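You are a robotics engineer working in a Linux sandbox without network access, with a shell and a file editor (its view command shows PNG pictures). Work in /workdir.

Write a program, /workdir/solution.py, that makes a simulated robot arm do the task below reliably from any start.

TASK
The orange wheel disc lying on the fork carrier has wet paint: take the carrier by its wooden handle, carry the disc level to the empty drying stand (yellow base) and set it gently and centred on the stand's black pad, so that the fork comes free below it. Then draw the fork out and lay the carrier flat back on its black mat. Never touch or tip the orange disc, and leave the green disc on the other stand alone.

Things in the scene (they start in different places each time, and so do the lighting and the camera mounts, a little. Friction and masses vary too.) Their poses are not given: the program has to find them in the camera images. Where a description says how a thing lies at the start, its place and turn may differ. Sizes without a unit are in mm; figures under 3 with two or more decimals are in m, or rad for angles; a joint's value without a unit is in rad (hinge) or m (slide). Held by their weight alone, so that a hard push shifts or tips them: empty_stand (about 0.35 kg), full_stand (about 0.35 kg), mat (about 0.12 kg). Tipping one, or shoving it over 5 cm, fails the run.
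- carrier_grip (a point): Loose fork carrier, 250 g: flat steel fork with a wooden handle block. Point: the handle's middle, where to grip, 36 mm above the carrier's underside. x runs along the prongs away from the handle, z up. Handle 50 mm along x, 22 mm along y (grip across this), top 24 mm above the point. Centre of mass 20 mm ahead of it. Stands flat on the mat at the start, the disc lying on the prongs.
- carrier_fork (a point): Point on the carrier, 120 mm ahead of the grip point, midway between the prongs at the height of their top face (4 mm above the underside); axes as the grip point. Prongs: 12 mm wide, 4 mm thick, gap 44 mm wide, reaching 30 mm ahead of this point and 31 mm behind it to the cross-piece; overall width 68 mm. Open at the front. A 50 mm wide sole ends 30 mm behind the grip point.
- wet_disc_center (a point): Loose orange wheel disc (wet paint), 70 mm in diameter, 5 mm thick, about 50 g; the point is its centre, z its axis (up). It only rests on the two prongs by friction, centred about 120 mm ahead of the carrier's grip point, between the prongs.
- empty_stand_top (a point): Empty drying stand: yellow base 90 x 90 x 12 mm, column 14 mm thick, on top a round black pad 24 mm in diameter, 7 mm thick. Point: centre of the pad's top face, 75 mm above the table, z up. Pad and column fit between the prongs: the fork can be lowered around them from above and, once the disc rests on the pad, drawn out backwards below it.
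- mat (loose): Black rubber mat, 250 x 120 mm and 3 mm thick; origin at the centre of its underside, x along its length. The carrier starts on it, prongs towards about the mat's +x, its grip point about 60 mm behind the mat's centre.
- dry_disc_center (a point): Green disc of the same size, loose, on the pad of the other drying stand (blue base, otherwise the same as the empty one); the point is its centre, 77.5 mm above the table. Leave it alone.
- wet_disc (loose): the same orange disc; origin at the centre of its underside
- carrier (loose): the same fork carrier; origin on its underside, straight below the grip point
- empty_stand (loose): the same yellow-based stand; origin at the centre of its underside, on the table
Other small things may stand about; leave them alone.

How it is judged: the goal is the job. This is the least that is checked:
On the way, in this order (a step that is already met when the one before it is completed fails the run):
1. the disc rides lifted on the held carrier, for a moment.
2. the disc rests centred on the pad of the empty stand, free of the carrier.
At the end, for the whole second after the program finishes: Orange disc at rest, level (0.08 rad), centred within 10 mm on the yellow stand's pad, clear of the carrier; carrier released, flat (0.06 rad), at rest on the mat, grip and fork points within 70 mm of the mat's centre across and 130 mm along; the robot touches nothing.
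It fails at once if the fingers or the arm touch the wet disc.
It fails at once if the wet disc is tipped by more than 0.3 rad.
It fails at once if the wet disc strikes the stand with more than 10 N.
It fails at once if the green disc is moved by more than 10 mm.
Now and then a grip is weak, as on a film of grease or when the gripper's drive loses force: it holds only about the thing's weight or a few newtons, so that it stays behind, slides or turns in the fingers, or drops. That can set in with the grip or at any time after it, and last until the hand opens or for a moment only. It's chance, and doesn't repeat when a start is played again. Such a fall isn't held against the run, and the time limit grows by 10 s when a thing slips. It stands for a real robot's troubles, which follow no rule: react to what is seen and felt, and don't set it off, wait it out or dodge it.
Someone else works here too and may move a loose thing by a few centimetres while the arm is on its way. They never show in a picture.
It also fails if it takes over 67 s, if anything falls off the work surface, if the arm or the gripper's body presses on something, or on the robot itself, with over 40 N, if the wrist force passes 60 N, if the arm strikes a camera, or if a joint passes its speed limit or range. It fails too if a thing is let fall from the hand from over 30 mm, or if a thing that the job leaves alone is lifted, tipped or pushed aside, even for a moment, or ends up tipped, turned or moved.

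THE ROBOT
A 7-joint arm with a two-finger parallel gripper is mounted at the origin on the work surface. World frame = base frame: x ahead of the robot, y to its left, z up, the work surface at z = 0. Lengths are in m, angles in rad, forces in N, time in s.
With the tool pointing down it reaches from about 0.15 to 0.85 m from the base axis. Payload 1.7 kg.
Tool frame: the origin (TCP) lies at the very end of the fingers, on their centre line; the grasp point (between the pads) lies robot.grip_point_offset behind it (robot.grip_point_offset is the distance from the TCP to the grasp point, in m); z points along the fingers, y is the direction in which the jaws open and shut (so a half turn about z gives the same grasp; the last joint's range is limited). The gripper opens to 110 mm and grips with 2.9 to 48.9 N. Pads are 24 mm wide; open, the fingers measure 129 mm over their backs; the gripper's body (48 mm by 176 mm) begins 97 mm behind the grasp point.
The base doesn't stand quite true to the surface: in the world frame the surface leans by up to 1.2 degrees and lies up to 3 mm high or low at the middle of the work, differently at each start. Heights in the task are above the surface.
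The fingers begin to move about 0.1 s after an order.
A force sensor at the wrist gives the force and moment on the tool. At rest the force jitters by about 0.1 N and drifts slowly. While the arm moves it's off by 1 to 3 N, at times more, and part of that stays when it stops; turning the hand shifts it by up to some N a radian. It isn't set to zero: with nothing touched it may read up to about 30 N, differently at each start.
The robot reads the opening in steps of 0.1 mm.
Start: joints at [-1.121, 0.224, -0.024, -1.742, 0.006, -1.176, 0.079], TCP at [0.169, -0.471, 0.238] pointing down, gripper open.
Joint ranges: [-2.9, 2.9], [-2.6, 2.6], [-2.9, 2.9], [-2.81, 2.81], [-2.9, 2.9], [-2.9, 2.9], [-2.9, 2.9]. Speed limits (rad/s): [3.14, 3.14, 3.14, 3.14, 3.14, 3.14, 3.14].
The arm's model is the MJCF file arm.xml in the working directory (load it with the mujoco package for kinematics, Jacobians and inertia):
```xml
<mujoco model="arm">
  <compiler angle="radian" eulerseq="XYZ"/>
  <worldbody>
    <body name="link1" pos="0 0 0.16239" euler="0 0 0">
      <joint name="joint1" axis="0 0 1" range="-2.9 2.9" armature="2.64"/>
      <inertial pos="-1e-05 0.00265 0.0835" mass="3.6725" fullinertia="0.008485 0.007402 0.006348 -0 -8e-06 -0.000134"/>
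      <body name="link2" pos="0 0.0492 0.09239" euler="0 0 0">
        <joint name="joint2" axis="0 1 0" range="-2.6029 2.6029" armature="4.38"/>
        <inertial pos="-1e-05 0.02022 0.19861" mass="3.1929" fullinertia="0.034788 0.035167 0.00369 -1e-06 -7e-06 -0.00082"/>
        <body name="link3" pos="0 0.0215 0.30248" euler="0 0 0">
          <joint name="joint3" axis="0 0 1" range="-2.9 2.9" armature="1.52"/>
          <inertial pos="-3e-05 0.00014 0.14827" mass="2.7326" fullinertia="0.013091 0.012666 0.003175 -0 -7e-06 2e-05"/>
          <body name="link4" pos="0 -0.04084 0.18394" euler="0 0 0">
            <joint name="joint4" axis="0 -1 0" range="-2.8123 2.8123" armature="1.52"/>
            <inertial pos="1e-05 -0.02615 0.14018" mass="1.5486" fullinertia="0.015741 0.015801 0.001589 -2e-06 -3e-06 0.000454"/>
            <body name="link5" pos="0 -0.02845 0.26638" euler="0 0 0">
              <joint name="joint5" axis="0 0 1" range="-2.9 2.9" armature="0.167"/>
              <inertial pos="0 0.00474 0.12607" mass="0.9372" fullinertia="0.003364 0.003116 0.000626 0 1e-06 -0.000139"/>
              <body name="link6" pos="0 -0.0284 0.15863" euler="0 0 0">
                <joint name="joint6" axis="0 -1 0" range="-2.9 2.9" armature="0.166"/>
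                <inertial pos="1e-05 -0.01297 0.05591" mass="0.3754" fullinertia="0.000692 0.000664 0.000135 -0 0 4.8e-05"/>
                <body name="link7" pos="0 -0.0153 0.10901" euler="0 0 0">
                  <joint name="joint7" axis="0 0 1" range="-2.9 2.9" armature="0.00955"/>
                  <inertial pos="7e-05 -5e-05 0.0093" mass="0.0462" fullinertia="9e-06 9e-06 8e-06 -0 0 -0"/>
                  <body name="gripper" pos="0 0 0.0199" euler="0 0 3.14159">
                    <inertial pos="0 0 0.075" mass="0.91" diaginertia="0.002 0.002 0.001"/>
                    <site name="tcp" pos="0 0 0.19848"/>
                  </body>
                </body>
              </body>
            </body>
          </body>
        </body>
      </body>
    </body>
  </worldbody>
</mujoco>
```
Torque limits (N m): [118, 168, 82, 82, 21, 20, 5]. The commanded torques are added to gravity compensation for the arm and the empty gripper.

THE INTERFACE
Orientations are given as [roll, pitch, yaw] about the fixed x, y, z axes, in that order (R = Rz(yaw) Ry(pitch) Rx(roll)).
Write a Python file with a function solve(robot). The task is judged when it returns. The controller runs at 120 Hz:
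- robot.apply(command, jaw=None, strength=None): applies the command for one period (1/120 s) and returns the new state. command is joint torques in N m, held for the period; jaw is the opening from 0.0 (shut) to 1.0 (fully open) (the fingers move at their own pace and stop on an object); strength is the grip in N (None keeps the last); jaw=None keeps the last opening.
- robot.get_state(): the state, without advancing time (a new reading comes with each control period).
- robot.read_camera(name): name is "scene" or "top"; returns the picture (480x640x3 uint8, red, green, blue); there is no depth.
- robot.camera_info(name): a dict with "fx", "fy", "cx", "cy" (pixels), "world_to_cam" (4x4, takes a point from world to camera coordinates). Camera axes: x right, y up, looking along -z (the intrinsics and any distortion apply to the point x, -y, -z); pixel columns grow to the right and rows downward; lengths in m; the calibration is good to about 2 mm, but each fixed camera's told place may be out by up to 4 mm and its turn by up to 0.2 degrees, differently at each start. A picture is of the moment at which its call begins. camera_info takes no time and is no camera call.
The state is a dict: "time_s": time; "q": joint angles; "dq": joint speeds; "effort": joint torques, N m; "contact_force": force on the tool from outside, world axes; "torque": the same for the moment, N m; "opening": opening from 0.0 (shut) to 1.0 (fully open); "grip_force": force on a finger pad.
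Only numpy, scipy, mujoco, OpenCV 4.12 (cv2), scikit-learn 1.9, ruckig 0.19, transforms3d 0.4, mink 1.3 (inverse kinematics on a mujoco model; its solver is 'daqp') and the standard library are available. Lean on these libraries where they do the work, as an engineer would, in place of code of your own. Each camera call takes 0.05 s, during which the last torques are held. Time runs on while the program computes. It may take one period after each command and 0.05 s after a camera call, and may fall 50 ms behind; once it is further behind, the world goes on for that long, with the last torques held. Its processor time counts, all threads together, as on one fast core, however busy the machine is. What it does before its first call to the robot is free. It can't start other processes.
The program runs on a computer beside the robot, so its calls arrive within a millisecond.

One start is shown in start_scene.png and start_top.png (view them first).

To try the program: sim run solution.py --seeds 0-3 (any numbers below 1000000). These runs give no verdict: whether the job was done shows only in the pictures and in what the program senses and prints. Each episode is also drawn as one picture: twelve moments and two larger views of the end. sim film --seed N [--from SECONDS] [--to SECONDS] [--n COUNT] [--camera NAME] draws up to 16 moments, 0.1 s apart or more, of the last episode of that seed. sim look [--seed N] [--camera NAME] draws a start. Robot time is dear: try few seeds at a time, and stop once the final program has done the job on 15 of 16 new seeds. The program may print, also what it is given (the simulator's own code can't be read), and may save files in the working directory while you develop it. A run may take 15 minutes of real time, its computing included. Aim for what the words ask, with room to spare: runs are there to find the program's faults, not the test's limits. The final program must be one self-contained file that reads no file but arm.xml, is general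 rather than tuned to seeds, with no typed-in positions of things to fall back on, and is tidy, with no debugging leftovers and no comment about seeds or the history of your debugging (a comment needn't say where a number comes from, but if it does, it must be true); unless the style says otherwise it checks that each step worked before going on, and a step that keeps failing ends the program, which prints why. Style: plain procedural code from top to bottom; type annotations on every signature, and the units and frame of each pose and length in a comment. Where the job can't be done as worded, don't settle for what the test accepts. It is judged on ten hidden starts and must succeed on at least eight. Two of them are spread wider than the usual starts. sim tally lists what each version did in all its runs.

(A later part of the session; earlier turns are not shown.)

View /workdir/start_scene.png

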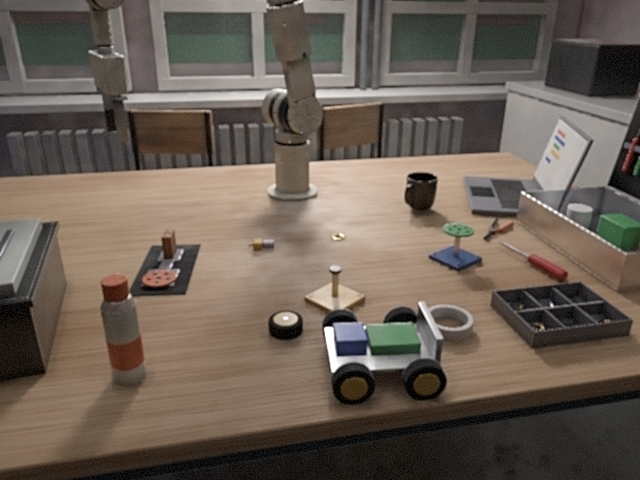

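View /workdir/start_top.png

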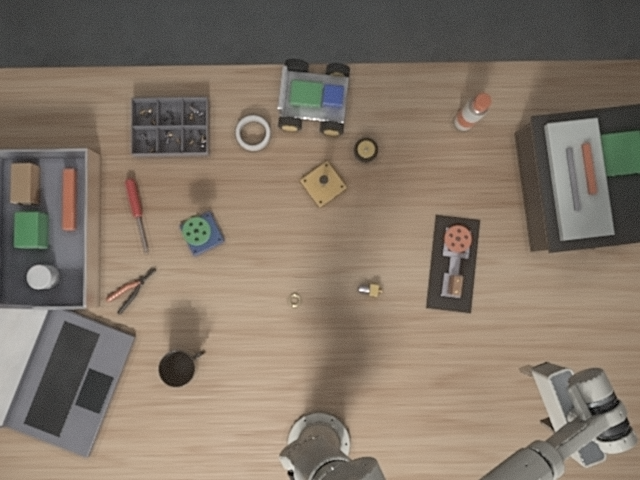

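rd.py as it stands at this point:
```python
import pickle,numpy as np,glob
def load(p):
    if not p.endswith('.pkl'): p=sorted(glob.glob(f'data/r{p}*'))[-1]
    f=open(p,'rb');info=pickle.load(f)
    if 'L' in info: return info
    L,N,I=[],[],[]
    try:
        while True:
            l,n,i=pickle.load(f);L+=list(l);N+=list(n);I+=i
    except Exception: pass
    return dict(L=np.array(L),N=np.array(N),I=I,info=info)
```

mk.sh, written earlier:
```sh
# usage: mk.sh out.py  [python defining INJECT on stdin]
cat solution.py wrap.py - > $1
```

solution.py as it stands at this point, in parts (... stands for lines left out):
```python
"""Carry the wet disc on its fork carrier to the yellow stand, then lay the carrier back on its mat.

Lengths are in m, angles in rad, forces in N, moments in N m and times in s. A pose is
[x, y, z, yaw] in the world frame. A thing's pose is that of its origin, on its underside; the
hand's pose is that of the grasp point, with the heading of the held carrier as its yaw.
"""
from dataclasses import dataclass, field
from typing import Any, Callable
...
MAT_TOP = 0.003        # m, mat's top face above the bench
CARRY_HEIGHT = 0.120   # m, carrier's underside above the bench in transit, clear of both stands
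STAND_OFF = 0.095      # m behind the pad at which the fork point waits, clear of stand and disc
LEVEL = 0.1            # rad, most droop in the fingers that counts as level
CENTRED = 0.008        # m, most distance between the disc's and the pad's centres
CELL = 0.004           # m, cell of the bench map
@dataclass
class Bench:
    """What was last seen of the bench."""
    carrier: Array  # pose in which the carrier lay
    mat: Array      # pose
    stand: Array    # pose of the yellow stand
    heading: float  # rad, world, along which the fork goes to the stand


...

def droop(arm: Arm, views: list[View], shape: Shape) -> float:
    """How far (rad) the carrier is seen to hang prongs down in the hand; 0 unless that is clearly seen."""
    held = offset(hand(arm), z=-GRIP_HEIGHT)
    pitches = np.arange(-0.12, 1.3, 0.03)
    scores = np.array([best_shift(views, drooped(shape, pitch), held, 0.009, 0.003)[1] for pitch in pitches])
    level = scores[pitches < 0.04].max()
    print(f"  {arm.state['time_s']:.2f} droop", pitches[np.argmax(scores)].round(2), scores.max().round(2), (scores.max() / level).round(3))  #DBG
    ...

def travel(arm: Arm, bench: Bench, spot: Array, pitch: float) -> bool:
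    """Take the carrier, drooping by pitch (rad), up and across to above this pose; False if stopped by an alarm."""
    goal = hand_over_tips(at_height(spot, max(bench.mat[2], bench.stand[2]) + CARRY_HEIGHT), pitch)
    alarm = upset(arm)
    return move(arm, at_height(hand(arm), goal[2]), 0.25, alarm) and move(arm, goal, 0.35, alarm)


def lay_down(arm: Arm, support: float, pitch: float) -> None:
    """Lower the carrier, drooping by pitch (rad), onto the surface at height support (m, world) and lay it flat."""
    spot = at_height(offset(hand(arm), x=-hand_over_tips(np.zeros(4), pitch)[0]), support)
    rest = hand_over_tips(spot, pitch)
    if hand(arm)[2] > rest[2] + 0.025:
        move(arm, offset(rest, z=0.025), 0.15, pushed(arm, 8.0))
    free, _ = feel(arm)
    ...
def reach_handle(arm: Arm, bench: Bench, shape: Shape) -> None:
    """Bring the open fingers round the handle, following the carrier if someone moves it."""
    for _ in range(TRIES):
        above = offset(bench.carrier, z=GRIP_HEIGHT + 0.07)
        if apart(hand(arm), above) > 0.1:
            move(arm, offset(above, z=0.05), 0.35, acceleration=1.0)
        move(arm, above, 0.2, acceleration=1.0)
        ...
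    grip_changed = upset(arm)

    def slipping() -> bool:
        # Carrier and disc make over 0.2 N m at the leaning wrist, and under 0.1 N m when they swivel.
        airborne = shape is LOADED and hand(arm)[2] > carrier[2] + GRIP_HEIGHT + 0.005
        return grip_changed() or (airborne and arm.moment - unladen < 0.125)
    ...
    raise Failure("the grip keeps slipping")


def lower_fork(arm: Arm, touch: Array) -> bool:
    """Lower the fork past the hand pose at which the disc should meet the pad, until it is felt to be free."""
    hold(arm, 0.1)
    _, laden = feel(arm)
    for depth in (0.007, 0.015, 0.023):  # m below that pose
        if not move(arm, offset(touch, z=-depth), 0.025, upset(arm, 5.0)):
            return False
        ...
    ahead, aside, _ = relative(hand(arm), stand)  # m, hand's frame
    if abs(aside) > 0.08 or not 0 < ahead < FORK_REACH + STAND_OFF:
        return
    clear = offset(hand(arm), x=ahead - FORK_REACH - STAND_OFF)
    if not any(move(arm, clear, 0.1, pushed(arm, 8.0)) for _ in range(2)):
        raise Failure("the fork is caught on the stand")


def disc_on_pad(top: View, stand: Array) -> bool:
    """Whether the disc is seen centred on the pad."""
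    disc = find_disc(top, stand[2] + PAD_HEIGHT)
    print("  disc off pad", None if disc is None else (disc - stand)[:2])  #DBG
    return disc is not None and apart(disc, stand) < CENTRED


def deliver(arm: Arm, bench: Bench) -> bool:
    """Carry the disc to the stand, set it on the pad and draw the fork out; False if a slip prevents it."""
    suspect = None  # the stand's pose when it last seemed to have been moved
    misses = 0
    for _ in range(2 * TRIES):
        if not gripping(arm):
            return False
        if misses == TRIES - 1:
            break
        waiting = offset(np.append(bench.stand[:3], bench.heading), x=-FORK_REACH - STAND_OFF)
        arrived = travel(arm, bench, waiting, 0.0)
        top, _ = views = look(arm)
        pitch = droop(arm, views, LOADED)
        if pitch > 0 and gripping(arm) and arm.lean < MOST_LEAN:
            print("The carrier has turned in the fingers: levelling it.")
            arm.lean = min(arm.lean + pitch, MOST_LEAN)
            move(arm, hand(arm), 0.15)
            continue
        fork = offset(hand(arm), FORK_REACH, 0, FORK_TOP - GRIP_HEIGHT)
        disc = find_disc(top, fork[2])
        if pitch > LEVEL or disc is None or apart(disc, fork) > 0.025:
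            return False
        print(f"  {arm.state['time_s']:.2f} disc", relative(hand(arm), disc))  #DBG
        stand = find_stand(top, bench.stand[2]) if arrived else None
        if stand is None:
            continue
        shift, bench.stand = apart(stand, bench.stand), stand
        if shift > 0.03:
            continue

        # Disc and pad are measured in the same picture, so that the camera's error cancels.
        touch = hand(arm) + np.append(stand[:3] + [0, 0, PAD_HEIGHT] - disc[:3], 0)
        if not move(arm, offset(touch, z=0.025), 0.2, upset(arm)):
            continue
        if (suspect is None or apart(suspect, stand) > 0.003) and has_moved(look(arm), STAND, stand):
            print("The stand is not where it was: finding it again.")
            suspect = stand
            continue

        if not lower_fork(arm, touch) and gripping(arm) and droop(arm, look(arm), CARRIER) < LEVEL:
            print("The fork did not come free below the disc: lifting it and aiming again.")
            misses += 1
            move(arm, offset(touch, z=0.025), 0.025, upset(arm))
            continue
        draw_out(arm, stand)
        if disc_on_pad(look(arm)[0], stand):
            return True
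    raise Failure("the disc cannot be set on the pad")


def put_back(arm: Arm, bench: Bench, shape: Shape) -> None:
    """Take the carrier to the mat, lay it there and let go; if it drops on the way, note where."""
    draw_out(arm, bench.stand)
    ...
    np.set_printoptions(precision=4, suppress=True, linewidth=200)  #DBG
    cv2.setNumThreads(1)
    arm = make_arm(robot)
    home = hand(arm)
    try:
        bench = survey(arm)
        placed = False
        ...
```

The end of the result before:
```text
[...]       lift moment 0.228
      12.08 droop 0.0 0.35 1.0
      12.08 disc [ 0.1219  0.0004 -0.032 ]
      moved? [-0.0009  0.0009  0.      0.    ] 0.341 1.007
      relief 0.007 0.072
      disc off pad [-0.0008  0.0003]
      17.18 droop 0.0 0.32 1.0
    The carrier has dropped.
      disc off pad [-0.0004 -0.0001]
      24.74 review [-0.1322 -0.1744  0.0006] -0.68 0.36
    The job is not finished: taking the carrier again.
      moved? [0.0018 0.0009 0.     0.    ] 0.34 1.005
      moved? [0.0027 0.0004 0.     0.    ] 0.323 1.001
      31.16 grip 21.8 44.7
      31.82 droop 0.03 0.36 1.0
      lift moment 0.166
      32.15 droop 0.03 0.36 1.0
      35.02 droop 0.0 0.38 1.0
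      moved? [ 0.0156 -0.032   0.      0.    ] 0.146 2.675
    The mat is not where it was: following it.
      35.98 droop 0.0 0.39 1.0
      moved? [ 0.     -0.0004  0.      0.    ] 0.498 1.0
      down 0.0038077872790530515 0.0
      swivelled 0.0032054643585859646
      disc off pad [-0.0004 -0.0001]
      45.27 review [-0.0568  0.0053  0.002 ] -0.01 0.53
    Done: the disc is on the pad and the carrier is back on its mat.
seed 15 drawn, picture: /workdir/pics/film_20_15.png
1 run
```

```bash
cd /workdir; cat > t4.py <<'E'
import rd,numpy as np,cv2,glob,builtins,time
np.set_printoptions(precision=3,suppress=True,linewidth=200)
for k,t,st in[('20806',10.0,(.528,.389)),('09263',8.7,(.505,-.24)),('32885',16.2,(.517,-.361)),('59755',11.6,(.5135,-.2)),('24916',11.3,(.449,.32))]:
    N=rd.load(k)['N'];i=np.searchsorted(N[:,0],t);print(k,'horizontal',np.hypot(*(N[i,1:3]-st)).round(3),'z',N[i,3].round(3))
import solution as S
S.print=lambda *a,**k:None
class A: nudge=np.zeros(3)
rng=np.random.default_rng(0)
# first views of every logged run, re-lit; the survey must give the same answer
def run(D,f):
    ims=[f(D['I'][i][2],D['I'][i][1]) for i in(0,1)]
    S.look=lambda a:[S.make_view(ims[0],D['info']['top'],np.zeros(3)),S.make_view(ims[1],D['info']['scene'],a.nudge)]
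    b=S.survey(A());return np.r_[b.carrier,b.mat[:3],b.stand[:3]]
def light(g,tint,haze=0): return lambda im,n:np.clip(im*(g*np.array(tint))*(1-haze)+255*haze*.6+rng.normal(0,2,im.shape),0,255).astype(np.uint8)
files=sorted(glob.glob('data/r*'))
Ds=[rd.load(f) for f in files]
for D in Ds: D['I']=D['I'][:2]
base=[run(D,lambda im,n:im) for D in Ds]
for name,f in[('dim',light(.55,[1,1,1])),('bright',light(1.3,[1,1,1])),('warm',light(1,[1.1,1,.82])),('cool',light(1,[.88,1,1.15])),('haze',light(1,[1,1,1],.35))]:
    E=[]
    for D,b in zip(Ds,base):
        try:E.append(np.abs(run(D,f)-b))
        except S.Failure as e:print(name,'fail')
    print(name,np.max(E,0))
E=[]
for D,b in zip(Ds,base):
  for which in(slice(4,7),slice(7,10)):
    u=S.project(S.make_view(D['I'][1][2],D['info']['scene'],np.zeros(3)),b[which]).astype(int)
    def occ(im,n):
        im=im.copy()
        if n=='scene':
            x=int(u[0]+rng.integers(-12,12));y=int(u[1]-rng.integers(0,35));cv2.rectangle(im,(x-12,y),(x+12,y+20),(170,80,45),-1);cv2.rectangle(im,(x-18,y+20),(x+18,y+100),(135,130,120),-1)
        return im
    E.append(np.abs(run(D,occ)-b))
print('occluded',np.max(E,0),'z errs',np.sort(np.array(E)[:,[6,9]].max(1))[-8:])
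E
python t4.py
```

```text
20806 horizontal 0.162 z 0.136
09263 horizontal 0.277 z 0.128
32885 horizontal 0.147 z 0.122
59755 horizontal 0.148 z 0.129
24916 horizontal 0.236 z 0.148
dim [0.001 0.001 0.002 0.007 0.    0.    0.002 0.001 0.001 0.002]
bright [0.001 0.001 0.    0.007 0.    0.    0.    0.    0.001 0.   ]
warm [0.    0.001 0.002 0.007 0.    0.    0.002 0.    0.    0.001]
cool [0.    0.001 0.    0.007 0.    0.    0.    0.    0.001 0.001]
haze [0.001 0.001 0.001 0.014 0.    0.    0.001 0.001 0.001 0.   ]
occluded [0.001 0.001 0.008 0.007 0.001 0.001 0.008 0.001 0.002 0.013] z errs [0.003 0.004 0.005 0.007 0.008 0.009 0.011 0.013]
```

```bash
cd /workdir; python - <<'E'
s=open('solution.py').read()
def rep(a,b):
    global s
    assert s.count(a)==1,a
    s=s.replace(a,b)
def between(a,b,new):
    global s
    i=s.index(a);j=s.index(b,i)
    s=s[:i]+new+s[j:]
between('def lower_fork','    for depth in','''def lower_fork(arm: Arm, touch: Array, stand: Array, watch: bool) -> bool:
    """Lower the fork past the hand pose at which the disc should meet the pad, until it is felt to be free.

    With watch, it gives up if the stand is seen to have left its pose before the disc comes down.
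    """
    hold(arm, 0.15)
    _, laden = feel(arm)
    for height in (HOVER, 0.009):  # m above that pose
        if not move(arm, offset(touch, z=height), 0.04, upset(arm, 5.0)):
            return False
        if watch and has_moved(look(arm), STAND, stand):
            print("The stand is not where it was.")
            return False
''')
rep('''LEVEL = 0.1 ''','''HOVER = 0.025          # m above the pad at which the disc arrives
LEVEL = 0.1 ''')
between('def deliver','def put_back','''def deliver(arm: Arm, bench: Bench) -> bool:
    """Carry the disc to the stand, set it on the pad and draw the fork out; False if a slip prevents it."""
    misses: list[Array] = []  # the stand's pose at each try that had to be broken off
    for _ in range(2 * TRIES):
        if not gripping(arm):
            return False

        # Wait just short of the stand, where the top camera sees both the disc and the pad.
        arrived = travel(arm, bench, offset(np.append(bench.stand[:3], bench.heading), x=-FORK_REACH - STAND_OFF), 0.0)
        top, scene = look(arm)
        pitch = droop(arm, [top, scene], LOADED)
        if pitch > 0 and gripping(arm) and arm.lean < MOST_LEAN:
            print("The carrier has turned in the fingers: levelling it.")
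            arm.lean = min(arm.lean + pitch, MOST_LEAN)
            move(arm, hand(arm), 0.15)
            continue
        fork = offset(hand(arm), FORK_REACH, 0, FORK_TOP - GRIP_HEIGHT)
        disc = find_disc(top, fork[2])
        if pitch > LEVEL or disc is None or apart(disc, fork) > 0.025:
            return False
        print(f"  {arm.state['time_s']:.2f} disc", relative(hand(arm), disc))  #DBG
        stand = find_stand(top, bench.stand[2]) if arrived else None
        if stand is None:
            continue
        shift, bench.stand = apart(stand, bench.stand), stand
        if shift > 0.03:
            continue

        # Disc and pad come from the same picture, so the camera's error cancels.
        touch = hand(arm) + np.append(stand[:3] + [0, 0, PAD_HEIGHT] - disc[:3], 0)
        if not move(arm, offset(touch, z=HOVER), 0.2, upset(arm)):
            continue
        watch = not misses or apart(misses[-1], stand) > 0.003  # a stand found unmoved was a false alarm
        if not lower_fork(arm, touch, stand, watch) and gripping(arm) and droop(arm, look(arm), CARRIER) < LEVEL:
            misses.append(stand)
            move(arm, offset(touch, z=HOVER), 0.025, upset(arm))
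            if len(misses) == TRIES:
                break
            print("The disc is not set down: aiming again.")
            continue
        draw_out(arm, stand)
        if disc_on_pad(look(arm)[0], stand):
            return True
    raise Failure("the disc cannot be set on the pad")


''')
between('def disc_on_pad','def deliver','''def disc_on_pad(top: View, stand: Array) -> bool:
    """Whether the disc is seen centred on the pad of the stand at this pose."""
    disc = find_disc(top, stand[2] + PAD_HEIGHT)
    if disc is None or apart(disc, stand) > CENTRED:
        return False
    print(f"The disc is seen {1000 * apart(disc, stand):.1f} mm from the pad's centre.")
    return True


''')
rep('''Lengths are in m, angles in rad, forces in N, moments in N m and times in s. A pose is
[x, y, z, yaw] in the world frame. A thing's pose is that of its origin, on its underside; the
hand's pose is that of the grasp point, with the heading of the held carrier as its yaw.
''','''Lengths are in m, angles in rad, forces in N, moments in N m and times in s. Every pose is
[x, y, z, yaw] in the world frame. A thing's pose is that of its origin, on its underside; the
hand's pose is that of the grasp point, with the heading of the held carrier as its yaw.
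Shifts given to offset() are along the axes of the pose that is shifted.
''')
rep('''    carrier: Array  # pose in which the carrier lay
    mat: Array      # pose
    stand: Array    # pose of the yellow stand
''','''    carrier: Array  # pose (m, rad, world) in which the carrier lay
    mat: Array      # pose (m, rad, world)
    stand: Array    # pose (m, rad, world) of the yellow stand
''')
rep("    home = hand(arm)\n","    home = hand(arm)  # pose (m, rad, world) from which the arm hides nothing\n")
rep("    held = offset(hand(arm), z=-GRIP_HEIGHT)\n    pitches = np.arange(-0.12, 1.3, 0.03)\n","    held = offset(hand(arm), z=-GRIP_HEIGHT)  # carrier's pose (m, rad, world) if level\n    pitches = np.arange(-0.12, 1.3, 0.03)\n")
rep('''    spot = at_height(offset(hand(arm), x=-hand_over_tips(np.zeros(4), pitch)[0]), support)
    rest = hand_over_tips(spot, pitch)
''','''    forward = hand_over_tips(np.zeros(4), pitch)[0]           # m the hand is ahead of where the handle will lie
    spot = at_height(offset(hand(arm), x=-forward), support)  # carrier's pose (m, rad, world) when flat
    rest = hand_over_tips(spot, pitch)                        # hand's pose (m, rad, world) at first touch
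''')
rep("        above = offset(bench.carrier, z=GRIP_HEIGHT + 0.07)\n","        above = offset(bench.carrier, z=GRIP_HEIGHT + 0.07)  # hand's pose (m, rad, world), fingers clear\n")
rep("    clear = offset(hand(arm), x=ahead - FORK_REACH - STAND_OFF)\n","    clear = offset(hand(arm), x=ahead - FORK_REACH - STAND_OFF)  # hand's pose (m, rad, world)\n")
rep("        fork = offset(hand(arm), FORK_REACH, 0, FORK_TOP - GRIP_HEIGHT)\n","        fork = offset(hand(arm), FORK_REACH, 0, FORK_TOP - GRIP_HEIGHT)  # fork point's pose (m, rad, world)\n")
rep(" - disc[:3], 0)\n"," - disc[:3], 0)  # hand's pose (m, rad, world)\n")
rep("    goal = hand_over_tips(at_height(spot, max(bench.mat[2], bench.stand[2]) + CARRY_HEIGHT), pitch)\n","    height = max(bench.mat[2], bench.stand[2]) + CARRY_HEIGHT  # m, world, of the carrier's lowest point\n    goal = hand_over_tips(at_height(spot, height), pitch)      # hand's pose (m, rad, world)\n")
rep("# Carrier and disc make over 0.2 N m","# Carrier and disc make about 0.2 N m")
open('master.py','w').write(s)
open('solution.py','w').write(''.join(l for l in s.splitlines(True) if '#DBG' not in l))
E
sed -i 's/cat solution.py/cat master.py/' mk.sh; awk 'length>120{print FILENAME": "FNR": "length}' solution.py; wc -l solution.py; cat solution.py | sed -n '1,260p'
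```

```bash
cd /workdir; sed -n '260,$p' solution.py; sim run solution.py --seeds 1000-1003
```

```text
712 solution.py
"""Carry the wet disc on its fork carrier to the yellow stand, then lay the carrier back on its mat.

Lengths are in m, angles in rad, forces in N, moments in N m and times in s. Every pose is
[x, y, z, yaw] in the world frame. A thing's pose is that of its origin, on its underside; the
hand's pose is that of the grasp point, with the heading of the held carrier as its yaw.
Shifts given to offset() are along the axes of the pose that is shifted.
"""
from dataclasses import dataclass, field
from typing import Any, Callable

import cv2
import mink
import mujoco
import numpy as np
import ruckig
from scipy.spatial.transform import Rotation

Array = np.ndarray
Shape = list[list[Array]]  # layers, bottom first, of convex parts given by their corners (m, object frame)
Alarm = Callable[[], bool]  # asked each period of a move; True stops it

PERIOD = 1 / 120       # s, control period
TRIES = 4              # attempts at a step before the program gives up
FULL_OPENING = 0.110   # m between the pads
OPEN_WIDTH = 0.075     # m between the pads on the way to and from the handle
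HANDLE_WIDTH = 0.022   # m, along the carrier's y
FIRM = 45.0            # N, grip for carrying
SOFT = 8.0             # N, grip in which the handle can swivel
LEAN = 0.2             # rad the hand leans back, so that the top camera sees past the wrist
MOST_LEAN = 0.4        # rad the hand may lean back to level a carrier that has turned in the fingers
GRIP_HEIGHT = 0.036    # m, grip point above the carrier's underside
FORK_REACH = 0.120     # m, fork point ahead of the grip point
TIP_REACH = 0.150      # m, prongs' tips ahead of the grip point
FORK_TOP = 0.004       # m, prongs' top face above the carrier's underside
PAD_HEIGHT = 0.075     # m, pad's top face above the bench
MAT_TOP = 0.003        # m, mat's top face above the bench
CARRY_HEIGHT = 0.120   # m, carrier's underside above the bench in transit, clear of both stands
STAND_OFF = 0.095      # m behind the pad at which the fork point waits, clear of stand and disc
HOVER = 0.025          # m above the pad at which the disc arrives
LEVEL = 0.1            # rad, most droop in the fingers that counts as level
CENTRED = 0.008        # m, most distance between the disc's and the pad's centres
CELL = 0.004           # m, cell of the bench map


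class Failure(Exception):
    """A step cannot be done; the message says why."""


@dataclass
class Bench:
    """What was last seen of the bench."""
    carrier: Array  # pose (m, rad, world) in which the carrier lay
    mat: Array      # pose (m, rad, world)
    stand: Array    # pose (m, rad, world) of the yellow stand
    heading: float  # rad, world, along which the fork goes to the stand


# ---------------------------------------------------------------- geometry

def turned(yaw: float, vector: Any) -> Array:
    """A vector, or rows of vectors (m), turned by yaw (rad) about z."""
    c, s = np.cos(yaw), np.sin(yaw)
    return np.asarray(vector, float) @ np.array([[c, s, 0], [-s, c, 0], [0, 0, 1]])


def offset(pose: Array, x: float = 0.0, y: float = 0.0, z: float = 0.0) -> Array:
    """The pose shifted by x, y, z (m) along its own axes."""
    return np.append(pose[:3] + turned(pose[3], [x, y, z]), pose[3])


def at_height(pose: Array, z: float) -> Array:
    """The pose moved to height z (m, world)."""
    return np.array([pose[0], pose[1], z, pose[3]])


def apart(a: Array, b: Array) -> float:
    """Horizontal distance (m) between two poses."""
    return float(np.linalg.norm(a[:2] - b[:2]))


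def relative(pose: Array, other: Array) -> Array:
    """The other pose's place (m) in the frame of the first."""
    return turned(-pose[3], other[:3] - pose[:3])


def box(x0: float, x1: float, y0: float, y1: float, z0: float, z1: float) -> Array:
    """Corners of a box with these bounds (m, object frame)."""
    return np.array([[x, y, z] for x in (x0, x1) for y in (y0, y1) for z in (z0, z1)])


def cylinder(radius: float, z0: float, z1: float) -> Array:
    """Rim points of a cylinder about the z axis (m, object frame)."""
    angles = np.linspace(0, 2 * np.pi, 24, endpoint=False)
    return np.array([[radius * np.cos(a), radius * np.sin(a), z] for a in angles for z in (z0, z1)])


def drooped(shape: Shape, pitch: float) -> Shape:
    """The carrier's shape turned prongs down by pitch (rad) about its grip point."""
    pivot, turn = np.array([0, 0, GRIP_HEIGHT]), Rotation.from_euler("y", pitch).as_matrix()
    return [[(corners - pivot) @ turn.T + pivot for corners in layer] for layer in shape]


# Shapes, in m, each in its own frame.
MAT: Shape = [[box(-0.125, 0.125, -0.06, 0.06, 0, MAT_TOP)]]
DISC: Shape = [[cylinder(0.035, 0, 0.005)]]
PAD: Shape = [[cylinder(0.012, 0.068, PAD_HEIGHT)]]
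STAND: Shape = [[box(-0.045, 0.045, -0.045, 0.045, 0, 0.012)], [cylinder(0.007, 0.012, 0.068)]] + PAD
CARRIER: Shape = [[box(-0.03, 0.03, -0.025, 0.025, 0, FORK_TOP),      # sole
                   box(0.03, 0.075, -0.014, 0.014, 0, FORK_TOP),      # neck
                   box(0.075, 0.089, -0.034, 0.034, 0, FORK_TOP),     # cross-piece
                   box(0.089, TIP_REACH, 0.022, 0.034, 0, FORK_TOP),  # prongs
                   box(0.089, TIP_REACH, -0.034, -0.022, 0, FORK_TOP)],
                  [box(-0.025, 0.025, -0.011, 0.011, FORK_TOP, 0.06)]]  # handle
LOADED: Shape = CARRIER + [[DISC[0][0] + [FORK_REACH, 0, FORK_TOP]]]

# Bench map: x and y (m, world) of each cell within the arm's reach.
GRID = np.stack(np.meshgrid(np.arange(0.1, 0.9, CELL), np.arange(-0.65, 0.65, CELL), indexing="ij"), axis=-1)


# ---------------------------------------------------------------- vision

@dataclass
class View:
    rgb: Array     # the picture
    lab: Array     # the picture in CIE Lab, lightness halved
    matrix: Array  # 3 x 4, from world points (m) to homogeneous pixels
    eye: Array     # the camera's place, m, world


def make_view(picture: Array, info: dict, nudge: Array) -> View:
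    """A picture with its calibration, the camera's told place corrected by nudge (m, world)."""
    rgb = picture.astype(np.float32)
    lab = cv2.cvtColor(cv2.GaussianBlur(rgb, (3, 3), 0.6) / 255, cv2.COLOR_RGB2Lab)
    lab[..., 0] *= 0.5
    to_world = np.linalg.inv(info["world_to_cam"])
    to_world[:3, 3] += nudge
    lens = np.array([[info["fx"], 0, -info["cx"]], [0, -info["fy"], -info["cy"]], [0, 0, -1]])
    return View(rgb, lab, lens @ np.linalg.inv(to_world)[:3], to_world[:3, 3])


def project(view: View, points: Array) -> Array:
    """Pixels at which points (m, world) are seen."""
    h = points @ view.matrix[:, :3].T + view.matrix[:, 3]
    return (h[..., :2] / h[..., 2:]).astype(np.float32)


def outline(view: View, shape: Shape, pose: Array) -> tuple[Array, Array]:
    """Points (pixels) and outward normals along the visible edges of a shape at a pose."""
    parts = []
    for level, layer in enumerate(shape):
        for corners in layer:
            hull = cv2.convexHull(project(view, turned(pose[3], corners) + pose[:3]))[:, 0]
            sides = np.roll(hull, -1, axis=0) - hull
            lengths = np.linalg.norm(sides, axis=1)
            parts.append((level, hull, sides, lengths, sides[:, ::-1] * [1, -1] / lengths[:, None]))
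    points, normals = [], []
    for level, hull, sides, lengths, outward in parts:
        ends = np.cumsum(lengths)
        along = np.arange(0.5, ends[-1], 2.0)
        i = np.searchsorted(ends, along)
        p, n = hull[i] + sides[i] * (1 - (ends[i] - along) / lengths[i])[:, None], outward[i]
        for other_level, other, _, _, other_outward in parts:
            if other_level >= level and other is not hull:
                free = ((p + n) @ other_outward.T - np.sum(other * other_outward, axis=1)).max(axis=1) > 0
                p, n = p[free], n[free]
        points.append(p)
        normals.append(n)
    return np.vstack(points).astype(np.float32), np.vstack(normals).astype(np.float32)


def best_shift(views: list[View], shape: Shape, pose: Array, reach: float, step: float) -> tuple[Array, float]:
    """The pose shifted level by up to reach (m), in steps (m), to fit colour edges best, and its score (0 to 1)."""
    steps = step * np.arange(-np.ceil(reach / step), np.ceil(reach / step) + 1)
    places = pose[:3] + np.stack(np.meshgrid(steps, steps, [0]), axis=-1).reshape(-1, 3)
    scores = np.zeros(len(places))
    for view in views:
        points, normals = outline(view, shape, pose)
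        shifts = project(view, places) - project(view, pose[:3])
        inner, outer = (cv2.remap(view.lab, (points + side * normals)[:, None] + shifts, None, cv2.INTER_LINEAR,
                                  borderMode=cv2.BORDER_REPLICATE) for side in (-1, 1))
        jump = inner - outer
        contrast = np.sqrt(np.einsum("ijk,ijk->ij", jump, jump))
        scores += np.mean(contrast / (contrast + 10), axis=0) / len(views)
    return np.append(places[scores.argmax()], pose[3]), float(scores.max())


def match(views: list[View], shape: Shape, guess: Array, reach: float, swing: float = 0.0) -> tuple[Array, float]:
    """The best fitting pose at the guess's height, within reach (m) and swing (rad) of it, and its score."""
    pose, score = guess, 0.0
    for step, turn in ((0.004, 0.06), (0.0013, 0.02), (0.0004, 0.007)):  # m, rad: coarse to fine
        yaws = pose[3] + turn * np.arange(-np.ceil(swing / turn), np.ceil(swing / turn) + 1)
        fits = [best_shift(views, shape, np.append(pose[:3], yaw), reach, step) for yaw in yaws]
        pose, score = max(fits, key=lambda fit: fit[1])
        reach, swing = 0.95 * step, min(swing, 0.65 * turn)
    return pose, score


def has_moved(views: list[View], shape: Shape, pose: Array) -> bool:
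    """Whether a thing is seen more clearly a few centimetres away than at this pose."""
    _, here = best_shift(views, shape, pose, 0.003, 0.0015)
    seen, there = match(views, shape, pose, 0.052)
    return apart(seen, pose) > 0.007 and there > 1.06 * here


def triangulate(top: View, scene: View, shape: Shape, pose: Array, slack: float) -> tuple[Array, Array]:
    """Slide a pose along the top camera's ray to the height at which the scene camera sees it.

    The two rays may miss each other by about slack (m). Returns the pose and that gap (m, world).
    """
    ray = pose[:3] - top.eye
    along = [pose + np.append(ray * rise / ray[2], 0) for rise in np.arange(-0.021, 0.022, 0.003)]
    aside, _ = max((best_shift([scene], shape, guess, slack, 0.003) for guess in along), key=lambda fit: fit[1])
    aside, score = match([scene], shape, aside, 0.004)
    if score < 0.2:
        return pose, np.zeros(3)
    rays = np.column_stack([ray, scene.eye - aside[:3]])
    shares = np.linalg.lstsq(rays, scene.eye - top.eye, rcond=None)[0]
    return np.append(top.eye + shares[0] * ray, pose[3]), rays @ shares + top.eye - scene.eye


def bench_map(top: View, z: float) -> tuple[Array, Array, Array]:
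    """Redness, yellowness and brightness over GRID at height z (m, world), as log ratios to the bare bench."""
    pixels = project(top, np.dstack([GRID, np.full(GRID.shape[:2], z)]))
    r, g, b = cv2.split(np.log(cv2.remap(top.rgb, pixels, None, cv2.INTER_LINEAR) + 20))
    red, yellow, bright = (layer - np.median(layer[::4, ::4]) for layer in (r - g, g - b, g))
    return red, yellow, bright


def find_patch(mask: Array, radius: float, z: float) -> tuple[Array, float]:
    """Pose at height z (m, world) of the best lone patch of this radius (m) in a mask over GRID, and its score."""
    steps = np.arange(-20, 21) * CELL
    r = np.hypot(*np.meshgrid(steps, steps))
    core, ring = r < radius, (r > radius + 0.004) & (r < radius + 0.025)
    response = cv2.filter2D(mask, -1, core / core.sum() - ring / ring.sum())
    return np.append(GRID[np.unravel_index(response.argmax(), response.shape)], [z, 0]), float(response.max())


def find_disc(top: View, z: float) -> Array | None:
    """Pose of the orange disc, taken to be at height z (m, world); None if it is not in sight."""
    red, _, _ = bench_map(top, z)
    pose, score = find_patch(np.clip(red / 0.15, 0, 1), 0.035, z)
    return match([top], DISC, pose, 0.008)[0] if score > 0.5 else None


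def find_stand(top: View, z: float) -> Array | None:
    """Pose of the empty yellow stand on a bench at height z (m, world); None if it is not in sight."""
    red, yellow, _ = bench_map(top, z + 0.012)
    pose, score = find_patch(np.clip(yellow / 0.15, 0, 1) * (np.abs(red) < 0.2), 0.05, z)
    if score < 0.3:
        return None
    pose, _ = match([top], STAND, pose, 0.012, np.pi / 4)
    return match([top], PAD, pose, 0.004)[0]


def clearest_heading(top: View, stand: Array, mat: Array) -> float:
    """Heading (rad, world), near the one from the robot's base, with the least clutter behind the stand."""
    red, yellow, bright = bench_map(top, stand[2] + 0.02)
    cells = np.dstack([GRID, np.zeros(GRID.shape[:2])])  # m, world
    on_mat = np.all(np.abs(turned(-mat[3], cells - mat[:3]))[..., :2] < [0.135, 0.07], axis=-1)
    clutter = ((np.hypot(red, yellow) > 0.15) | (bright < -0.6)) & ~on_mat
```

```text
    clutter = ((np.hypot(red, yellow) > 0.15) | (bright < -0.6)) & ~on_mat
    bulky = cv2.morphologyEx(clutter.astype(np.uint8), cv2.MORPH_OPEN, np.ones((9, 9)))  # likely to be tall
    weights = 1 + 20.0 * bulky[clutter]
    radial, turns = np.arctan2(stand[1], stand[0]), np.linspace(-0.8, 0.8, 17)
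    costs = []
    for turn in turns:
        x, y, _ = turned(-radial - turn, cells[clutter] - stand[:3]).T  # m, from the stand along the heading
        lane = (x < -0.075) & (x > -FORK_REACH - STAND_OFF - 0.06) & (np.abs(y) < 0.065)
        costs.append(weights[lane].sum() + 150 * turn ** 2)
    return float(radial + turns[np.argmin(costs)])


# ---------------------------------------------------------------- arm

@dataclass
class Arm:
    robot: Any
    data: mujoco.MjData          # the arm as measured
    plan: mink.Configuration     # the arm as commanded
    tasks: list[mink.Task]       # the TCP's pose, and a posture for the spare joint
    path: ruckig.InputParameter  # commanded hand pose and lean, with their rates
    state: dict                  # the latest reading
    joint_speed: Array = field(default_factory=lambda: np.zeros(7))  # rad/s, commanded
    integral: Array = field(default_factory=lambda: np.zeros(7))     # N m, against friction and load
    steady: Array = field(default_factory=lambda: np.zeros(7))       # N m, smoothed command
    nudge: Array = field(default_factory=lambda: np.zeros(3))        # m, world, scene camera's correction
    held_at: Array = field(default_factory=lambda: np.zeros(4))      # hand pose when it last held the handle
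    moment: float = 0.0                                              # N m, smoothed, prongs down, with sensor offset
    lean: float = LEAN                                               # rad, commanded
    width: float = OPEN_WIDTH                                        # m, commanded between the pads
    strength: float = FIRM                                           # N, commanded grip


def make_arm(robot: Any) -> Arm:
    """Load the arm's model and start the plan from where the arm stands."""
    model = mujoco.MjModel.from_xml_path("arm.xml")
    model.opt.gravity[:] = 0
    state = robot.get_state()
    plan = mink.Configuration(model, state["q"])
    posture = mink.PostureTask(model, cost=[0, 0, 0.02, 0, 0, 0, 0])
    posture.set_target(state["q"])
    tcp = plan.get_transform_frame_to_world("tcp", "site").as_matrix()
    path = ruckig.InputParameter(5)
    path.current_position = [*(tcp[:3, 3] - robot.grip_point_offset * tcp[:3, 2]), np.arctan2(tcp[1, 0], tcp[0, 0]), 0]
    path.synchronization = ruckig.Synchronization.Phase
    return Arm(robot, mujoco.MjData(model), plan, [mink.FrameTask("tcp", "site", 1.0, 1.0), posture], path, state)


def hand(arm: Arm) -> Array:
    """The hand's commanded pose."""
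    return np.array(arm.path.current_position[:4])


def holding(arm: Arm) -> bool:
    """Whether the pads are a handle's width apart."""
    return abs(arm.state["opening"] * FULL_OPENING - HANDLE_WIDTH) < 0.004


def gripping(arm: Arm) -> bool:
    """Whether the pads press on the handle with most of the force asked for."""
    return holding(arm) and arm.state["grip_force"] > 0.6 * FIRM


def tick(arm: Arm) -> None:
    """Track the commanded hand pose for one period: inverse kinematics, then computed torque."""
    *place, yaw, lean = arm.path.current_position
    rotation = Rotation.from_euler("xyz", [np.pi, -lean, yaw]).as_matrix()
    tcp = place + arm.robot.grip_point_offset * rotation[:, 2]  # m, world
    arm.tasks[0].set_target(mink.SE3.from_rotation_and_translation(mink.SO3.from_matrix(rotation), tcp))
    state = arm.robot.get_state()
    error = arm.plan.q - state["q"]
    speed = mink.solve_ik(arm.plan, arm.tasks, PERIOD, "daqp", damping=1e-6)
    arm.plan.integrate_inplace(speed, PERIOD)
    acceleration = np.clip((speed - arm.joint_speed) / PERIOD, -8, 8)
    arm.data.qpos[:], arm.data.qvel[:] = state["q"], (speed + arm.joint_speed) / 2
    arm.joint_speed = speed

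    mujoco.mj_forward(arm.plan.model, arm.data)
    inertia = np.zeros((7, 7))
    mujoco.mj_fullM(arm.plan.model, arm.data, inertia)
    gain = inertia + np.diag([0, 0, 0, 0, 0.05, 0.05, 0.01])  # the light wrist joints need more against friction
    spring, damper = 800 * gain @ error, 40 * gain @ (arm.data.qvel - state["dq"])
    limit = np.array([8, 8, 8, 8, 3, 3, 1])
    arm.integral = np.clip(arm.integral + 5 * PERIOD * spring, -limit, limit)
    torque = inertia @ acceleration + arm.data.qfrc_bias + spring + damper + arm.integral
    arm.steady += 0.15 * (torque - arm.steady)
    arm.state = arm.robot.apply(torque, arm.width / FULL_OPENING, arm.strength)
    arm.moment += 0.35 * (turned(-yaw, arm.state["torque"])[1] - arm.moment)
    if holding(arm):
        arm.held_at = hand(arm)


def hold(arm: Arm, duration: float) -> None:
    """Keep the hand still for a duration (s)."""
    for _ in range(round(duration / PERIOD)):
        tick(arm)


def run_path(arm: Arm, alarm: Alarm | None) -> bool:
    """Follow the path to its end; False as soon as the alarm is raised."""
    generator, out = ruckig.Ruckig(5, PERIOD), ruckig.OutputParameter(5)
    while True:
        result = generator.update(arm.path, out)
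        out.pass_to_input(arm.path)
        tick(arm)
        if alarm is not None and alarm():
            return False
        if result != ruckig.Result.Working:
            return True


def move(arm: Arm, goal: Array, speed: float, alarm: Alarm | None = None, acceleration: float = 0.5) -> bool:
    """Move the hand straight to a pose within speed (m/s) and acceleration (m/s^2); on alarm, brake: False."""
    scale = np.array([1, 1, 1, 2.5, 2.5])  # rad of turn allowed for each m of travel
    path = arm.path
    path.control_interface = ruckig.ControlInterface.Position
    path.target_position = [*goal, arm.lean]
    path.max_velocity, path.max_acceleration, path.max_jerk = speed * scale, acceleration * scale, 8 * scale
    if run_path(arm, alarm):
        return True
    path.control_interface = ruckig.ControlInterface.Velocity
    path.max_acceleration = [0.4, 0.4, 1.5, 1.0, 1.0]  # gently sideways, or the disc slides off the prongs
    path.max_jerk = [3, 3, 60, 8, 8]
    run_path(arm, None)
    return False


def feel(arm: Arm) -> tuple[float, float]:
    """Mean upward force (N) and prongs-down moment (N m) on the resting hand, with the sensor's offset."""
    readings = []
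    for _ in range(15):
        tick(arm)
        readings.append([arm.state["contact_force"][2], arm.moment])
    force, moment = np.mean(readings, axis=0)
    return float(force), float(moment)


def pushed(arm: Arm, limit: float) -> Alarm:
    """An alarm for the force on the hand changing by more than limit (N) from what it is now."""
    start = arm.state["contact_force"].copy()
    return lambda: bool(np.linalg.norm(arm.state["contact_force"] - start) > limit)


def upset(arm: Arm, limit: float = 15.0) -> Alarm:
    """An alarm for the grip changing from what it is now, or for a push of more than limit (N)."""
    grip, push = (holding(arm), gripping(arm)), pushed(arm, limit)
    return lambda: (holding(arm), gripping(arm)) != grip or push()


def look(arm: Arm) -> list[View]:
    """Let the arm settle, then take the top and the scene camera's views."""
    hold(arm, 0.12)
    arm.robot.apply(arm.steady)
    return [make_view(arm.robot.read_camera(name), arm.robot.camera_info(name), nudge)
            for name, nudge in (("top", np.zeros(3)), ("scene", arm.nudge))]


# ---------------------------------------------------------------- steps

def survey(arm: Arm) -> Bench:
    """Find the carrier, the mat and the yellow stand, and bring the two cameras into agreement."""
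    for _ in range(TRIES):
        top, scene = look(arm)
        disc, stand = find_disc(top, MAT_TOP + FORK_TOP), find_stand(top, 0.0)
        if disc is None or stand is None:
            continue
        around = [offset(np.append(disc[:3], yaw), -FORK_REACH, 0, -FORK_TOP) for yaw in np.arange(-np.pi, np.pi, 0.07)]
        carrier, _ = max((best_shift([top], LOADED, pose, 0, CELL) for pose in around), key=lambda fit: fit[1])
        carrier, carrier_score = match([top], LOADED, carrier, 0.008, 0.1)
        mat, mat_score = match([top], MAT, offset(carrier, 0.06, 0, -MAT_TOP), 0.032, 0.24)
        if min(carrier_score, mat_score) < 0.3:
            continue
        mat, arm.nudge = triangulate(top, scene, MAT, mat, 0.015)
        top, scene = look(arm)
        stand, gap = triangulate(top, scene, STAND, stand, 0.003)
        arm.nudge = arm.nudge + gap / 2
        carrier, _ = match([top], LOADED, at_height(carrier, mat[2] + MAT_TOP), 0.004, 0.02)
        return Bench(carrier, mat, stand, clearest_heading(top, stand, mat))
    raise Failure("the carrier with its disc, the mat and the yellow stand are not all in sight")


def droop(arm: Arm, views: list[View], shape: Shape) -> float:
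    """How far (rad) the carrier is seen to hang prongs down in the hand; 0 unless that is clearly seen."""
    held = offset(hand(arm), z=-GRIP_HEIGHT)  # carrier's pose (m, rad, world) if level
    pitches = np.arange(-0.12, 1.3, 0.03)
    scores = np.array([best_shift(views, drooped(shape, pitch), held, 0.009, 0.003)[1] for pitch in pitches])
    level = scores[pitches < 0.04].max()
    return float(pitches[scores.argmax()]) if scores.max() > 1.05 * level else 0.0


def hand_over_tips(carrier: Array, pitch: float) -> Array:
    """The hand's pose at which a carrier drooping by pitch (rad) has its tips where they are in this pose."""
    x, _, z = Rotation.from_euler("y", pitch).apply([TIP_REACH, 0, -GRIP_HEIGHT])  # m, tips from the grip point
    return offset(carrier, TIP_REACH - x, 0, -z)


def travel(arm: Arm, bench: Bench, spot: Array, pitch: float) -> bool:
    """Take the carrier, drooping by pitch (rad), up and across to above this pose; False if stopped by an alarm."""
    height = max(bench.mat[2], bench.stand[2]) + CARRY_HEIGHT  # m, world, of the carrier's lowest point
    goal = hand_over_tips(at_height(spot, height), pitch)      # hand's pose (m, rad, world)
    alarm = upset(arm)
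    return move(arm, at_height(hand(arm), goal[2]), 0.25, alarm) and move(arm, goal, 0.35, alarm)


def lay_down(arm: Arm, support: float, pitch: float) -> None:
    """Lower the carrier, drooping by pitch (rad), onto the surface at height support (m, world) and lay it flat."""
    forward = hand_over_tips(np.zeros(4), pitch)[0]           # m the hand is ahead of where the handle will lie
    spot = at_height(offset(hand(arm), x=-forward), support)  # carrier's pose (m, rad, world) when flat
    rest = hand_over_tips(spot, pitch)                        # hand's pose (m, rad, world) at first touch
    if hand(arm)[2] > rest[2] + 0.025:
        move(arm, offset(rest, z=0.025), 0.15, pushed(arm, 8.0))
    free, _ = feel(arm)
    for _ in range(TRIES):
        bottom = move(arm, offset(rest, z=-0.012), 0.01, lambda: arm.state["contact_force"][2] > free + 3.0)
        if bottom or feel(arm)[0] > free + 2.0:
            break
    if hand(arm)[2] > support + GRIP_HEIGHT + 0.003:
        # The tips rest first: ease the grip and bring the handle down in an arc about them.
        arm.strength = SOFT
        hold(arm, 0.2)
        push = pushed(arm, 8.0)
        for angle in np.append(np.arange(pitch - 0.12, 0.04, -0.12), 0):
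            if not move(arm, hand_over_tips(spot, angle), 0.04 if angle else 0.015, push):
                break


def release(arm: Arm) -> None:
    """Open the fingers and raise them clear of the handle."""
    arm.width = OPEN_WIDTH
    hold(arm, 0.5)
    if arm.state["opening"] * FULL_OPENING < HANDLE_WIDTH + 0.02:
        raise Failure("the fingers do not open")
    arm.strength, arm.lean = FIRM, LEAN
    move(arm, offset(hand(arm), z=0.07), 0.2)


def refind_carrier(arm: Arm, bench: Bench, shape: Shape) -> None:
    """Find the carrier again within a few centimetres of where it lay."""
    views = look(arm)
    rough, _ = match(views, shape, bench.carrier, 0.06, 0.06)
    bench.carrier, _ = match(views, shape, rough, 0.024, 0.4)


def reach_handle(arm: Arm, bench: Bench, shape: Shape) -> None:
    """Bring the open fingers round the handle, following the carrier if someone moves it."""
    for _ in range(TRIES):
        above = offset(bench.carrier, z=GRIP_HEIGHT + 0.07)  # hand's pose (m, rad, world), fingers clear
        if apart(hand(arm), above) > 0.1:
            move(arm, offset(above, z=0.05), 0.35, acceleration=1.0)
        move(arm, above, 0.2, acceleration=1.0)
        if not has_moved(look(arm), shape, bench.carrier):
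            down = move(arm, offset(bench.carrier, z=GRIP_HEIGHT), 0.05, pushed(arm, 7.0))
            if down and not has_moved(look(arm), shape, bench.carrier):
                return
            move(arm, above, 0.15)
        print("The handle is not where it was: finding it again.")
        refind_carrier(arm, bench, shape)
    raise Failure("the fingers cannot be brought round the handle")


def lift(arm: Arm, carrier: Array, shape: Shape, unladen: float) -> bool:
    """Lift the carrier from this pose and check that it hangs level; with the disc, go on up to carrying height.

    unladen is the moment (N m) on the empty hand.
    """
    grip_changed = upset(arm)

    def slipping() -> bool:
        # Carrier and disc make about 0.2 N m at the leaning wrist, and under 0.1 N m when they swivel.
        airborne = shape is LOADED and hand(arm)[2] > carrier[2] + GRIP_HEIGHT + 0.005
        return grip_changed() or (airborne and arm.moment - unladen < 0.125)

    if not move(arm, offset(carrier, z=GRIP_HEIGHT + 0.022), 0.06, slipping):
        return False
    if droop(arm, look(arm), shape) > LEVEL or not gripping(arm):
        return False
    return shape is not LOADED or move(arm, offset(carrier, z=GRIP_HEIGHT + CARRY_HEIGHT), 0.25, slipping)


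def pick_up(arm: Arm, bench: Bench, shape: Shape) -> None:
    """Grip the handle and lift the carrier; if it slips, put it down and grip it afresh."""
    for _ in range(TRIES):
        reach_handle(arm, bench, shape)
        hold(arm, 0.1)
        _, unladen = feel(arm)
        for width in np.linspace(0.05, 0.012, 70):  # m; closing slowly does not jolt the disc
            arm.width = width
            tick(arm)
        arm.width = 0.0
        hold(arm, 0.25)
        if gripping(arm):
            if lift(arm, bench.carrier, shape, unladen):
                return
            if holding(arm):
                lay_down(arm, bench.carrier[2], droop(arm, look(arm), shape))
        print("The grip does not hold: gripping again.")
        release(arm)
        refind_carrier(arm, bench, shape)
    raise Failure("the grip keeps slipping")


def lower_fork(arm: Arm, touch: Array, stand: Array, watch: bool) -> bool:
    """Lower the fork past the hand pose at which the disc should meet the pad, until it is felt to be free.

    With watch, it gives up if the stand is seen to have left its pose before the disc comes down.
    """
    hold(arm, 0.15)
    _, laden = feel(arm)
    for height in (HOVER, 0.009):  # m above that pose
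        if not move(arm, offset(touch, z=height), 0.04, upset(arm, 5.0)):
            return False
        if watch and has_moved(look(arm), STAND, stand):
            print("The stand is not where it was.")
            return False
    for depth in (0.007, 0.015, 0.023):  # m below that pose
        if not move(arm, offset(touch, z=-depth), 0.025, upset(arm, 5.0)):
            return False
        relief = laden - feel(arm)[1]  # N m; the disc's weight makes about 0.08, a caught prong far more
        if relief > 0.03:
            return relief < 0.25 and move(arm, offset(hand(arm), z=-0.011), 0.025, upset(arm, 5.0))
    return False


def draw_out(arm: Arm, stand: Array) -> None:
    """If the fork is at the stand, draw it straight back until it is clear of the pad and the disc."""
    ahead, aside, _ = relative(hand(arm), stand)  # m, hand's frame
    if abs(aside) > 0.08 or not 0 < ahead < FORK_REACH + STAND_OFF:
        return
    clear = offset(hand(arm), x=ahead - FORK_REACH - STAND_OFF)  # hand's pose (m, rad, world)
    if not any(move(arm, clear, 0.1, pushed(arm, 8.0)) for _ in range(2)):
        raise Failure("the fork is caught on the stand")


def disc_on_pad(top: View, stand: Array) -> bool:
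    """Whether the disc is seen centred on the pad of the stand at this pose."""
    disc = find_disc(top, stand[2] + PAD_HEIGHT)
    if disc is None or apart(disc, stand) > CENTRED:
        return False
    print(f"The disc is seen {1000 * apart(disc, stand):.1f} mm from the pad's centre.")
    return True


def deliver(arm: Arm, bench: Bench) -> bool:
    """Carry the disc to the stand, set it on the pad and draw the fork out; False if a slip prevents it."""
    misses: list[Array] = []  # the stand's pose at each try that had to be broken off
    for _ in range(2 * TRIES):
        if not gripping(arm):
            return False

        # Wait just short of the stand, where the top camera sees both the disc and the pad.
        arrived = travel(arm, bench, offset(np.append(bench.stand[:3], bench.heading), x=-FORK_REACH - STAND_OFF), 0.0)
        top, scene = look(arm)
        pitch = droop(arm, [top, scene], LOADED)
        if pitch > 0 and gripping(arm) and arm.lean < MOST_LEAN:
            print("The carrier has turned in the fingers: levelling it.")
            arm.lean = min(arm.lean + pitch, MOST_LEAN)
            move(arm, hand(arm), 0.15)
            continue
        fork = offset(hand(arm), FORK_REACH, 0, FORK_TOP - GRIP_HEIGHT)  # fork point's pose (m, rad, world)
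        disc = find_disc(top, fork[2])
        if pitch > LEVEL or disc is None or apart(disc, fork) > 0.025:
            return False
        stand = find_stand(top, bench.stand[2]) if arrived else None
        if stand is None:
            continue
        shift, bench.stand = apart(stand, bench.stand), stand
        if shift > 0.03:
            continue

        # Disc and pad come from the same picture, so the camera's error cancels.
        touch = hand(arm) + np.append(stand[:3] + [0, 0, PAD_HEIGHT] - disc[:3], 0)  # hand's pose (m, rad, world)
        if not move(arm, offset(touch, z=HOVER), 0.2, upset(arm)):
            continue
        watch = not misses or apart(misses[-1], stand) > 0.003  # a stand found unmoved was a false alarm
        if not lower_fork(arm, touch, stand, watch) and gripping(arm) and droop(arm, look(arm), CARRIER) < LEVEL:
            misses.append(stand)
            move(arm, offset(touch, z=HOVER), 0.025, upset(arm))
            if len(misses) == TRIES:
                break
            print("The disc is not set down: aiming again.")
            continue
        draw_out(arm, stand)
        if disc_on_pad(look(arm)[0], stand):
            return True
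    raise Failure("the disc cannot be set on the pad")


def put_back(arm: Arm, bench: Bench, shape: Shape) -> None:
    """Take the carrier to the mat, lay it there and let go; if it drops on the way, note where."""
    draw_out(arm, bench.stand)
    arrived = False
    for _ in range(2 * TRIES):
        views = look(arm)
        if not holding(arm):
            print("The carrier has dropped.")
            break
        pitch = droop(arm, views, shape)
        if arrived and has_moved(views, MAT, bench.mat):
            print("The mat is not where it was: following it.")
            bench.mat, _ = match(views, MAT, bench.mat, 0.06, 0.18)
        elif arrived:
            lay_down(arm, bench.mat[2] + MAT_TOP, pitch)
            break
        arrived = travel(arm, bench, offset(bench.mat, x=-FORK_REACH / 2), pitch)
    else:
        raise Failure("the carrier cannot be brought to the mat")
    release(arm)
    ground = np.average([bench.mat[2], bench.stand[2]],  # m, world: the bench's height where the carrier lies
                        weights=[apart(arm.held_at, bench.stand), apart(arm.held_at, bench.mat)])
    bench.carrier = at_height(arm.held_at, ground + MAT_TOP)


def review(arm: Arm, bench: Bench) -> tuple[bool, bool]:
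    """With the arm out of the way: whether the disc is on the pad, and whether the carrier is on the mat."""
    top, _ = look(arm)
    placed = disc_on_pad(top, bench.stand)
    shape = CARRIER if placed else LOADED
    bench.mat, _ = match([top], MAT, bench.mat, 0.052, 0.12)
    bench.carrier, score = match([top], shape, bench.carrier, 0.09, 1.0)
    if not placed:
        disc = find_disc(top, bench.carrier[2] + FORK_TOP)
        if disc is None or apart(disc, offset(bench.carrier, FORK_REACH)) > 0.018:
            raise Failure("the disc is neither centred on the pad nor on the fork, and it must not be touched")
    if score < 0.26:
        raise Failure("the carrier is not seen standing near where it left the hand")
    if apart(bench.carrier, bench.stand) < 0.085:
        raise Failure("the carrier's handle lies too near the stand to be gripped")
    ends = np.abs([relative(bench.mat, offset(bench.carrier, x))[:2] for x in (0, FORK_REACH)])  # m, mat's frame
    return placed, bool(np.all(ends < [0.095, 0.028]))


def solve(robot: Any) -> None:
    """Do the job, going round again from wherever a slip has left things."""
    cv2.setNumThreads(1)
    arm = make_arm(robot)
    home = hand(arm)  # pose (m, rad, world) from which the arm hides nothing
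    try:
        bench = survey(arm)
        placed = False
        for _ in range(TRIES):
            pick_up(arm, bench, CARRIER if placed else LOADED)
            placed = placed or deliver(arm, bench)
            put_back(arm, bench, CARRIER if placed else LOADED)
            move(arm, at_height(hand(arm), home[2]), 0.35)
            move(arm, home, 0.35)
            placed, on_mat = review(arm, bench)
            if placed and on_mat:
                print("Done: the disc is on the pad and the carrier is back on its mat.")
                return
            print("The job is not finished: taking the carrier again.")
        raise Failure("the carrier keeps slipping")
    except Failure as why:
        print(f"Stopped: {why}.")
seed 1000: ran (28.42 s, 1.24 s of it while the program computed)
  peaks (forces smoothed over 0.04 s; joint_speed as a share of its limit): {'wrist_N': 8.03, 'joint_speed': 0.29}; upsets: ['empty_stand was moved 30 mm at 8.9 s']
  printed:
    The disc is seen 1.4 mm from the pad's centre.
    Stopped: the disc is neither centred on the pad nor on the fork, and it must not be touched.
seed 1001: ran (34.19 s, 1.5 s of it while the program computed)
  peaks (forces smoothed over 0.04 s; joint_speed as a share of its limit): {'wrist_N': 6.6, 'joint_speed': 0.51}; upsets: ['empty_stand was moved 31 mm at 11.2 s']
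  printed:
    The stand is not where it was.
    The disc is not set down: aiming again.
    The disc is seen 0.4 mm from the pad's centre.
    The disc is seen 0.4 mm from the pad's centre.
    Done: the disc is on the pad and the carrier is back on its mat.
seed 1002: ran (30.29 s, 1.33 s of it while the program computed)
  peaks (forces smoothed over 0.04 s; joint_speed as a share of its limit): {'wrist_N': 5.72, 'joint_speed': 0.29}
  printed:
    Stopped: the disc is neither centred on the pad nor on the fork, and it must not be touched.
seed 1003: ran (32.06 s, 1.27 s of it while the program computed)
  peaks (forces smoothed over 0.04 s; joint_speed as a share of its limit): {'wrist_N': 7.18, 'joint_speed': 0.44}; upsets: ['empty_stand was moved 34 mm at 10.6 s']
  printed:
    The disc is seen 0.6 mm from the pad's centre.
    The disc is seen 0.7 mm from the pad's centre.
    Done: the disc is on the pad and the carrier is back on its mat.
seed 1000 drawn, picture: /workdir/pics/film_24_1000.png
seed 1001 drawn, picture: /workdir/pics/film_24_1001.png
seed 1002 drawn, picture: /workdir/pics/film_24_1002.png
seed 1003 drawn, picture: /workdir/pics/film_24_1003.png
4 run
```

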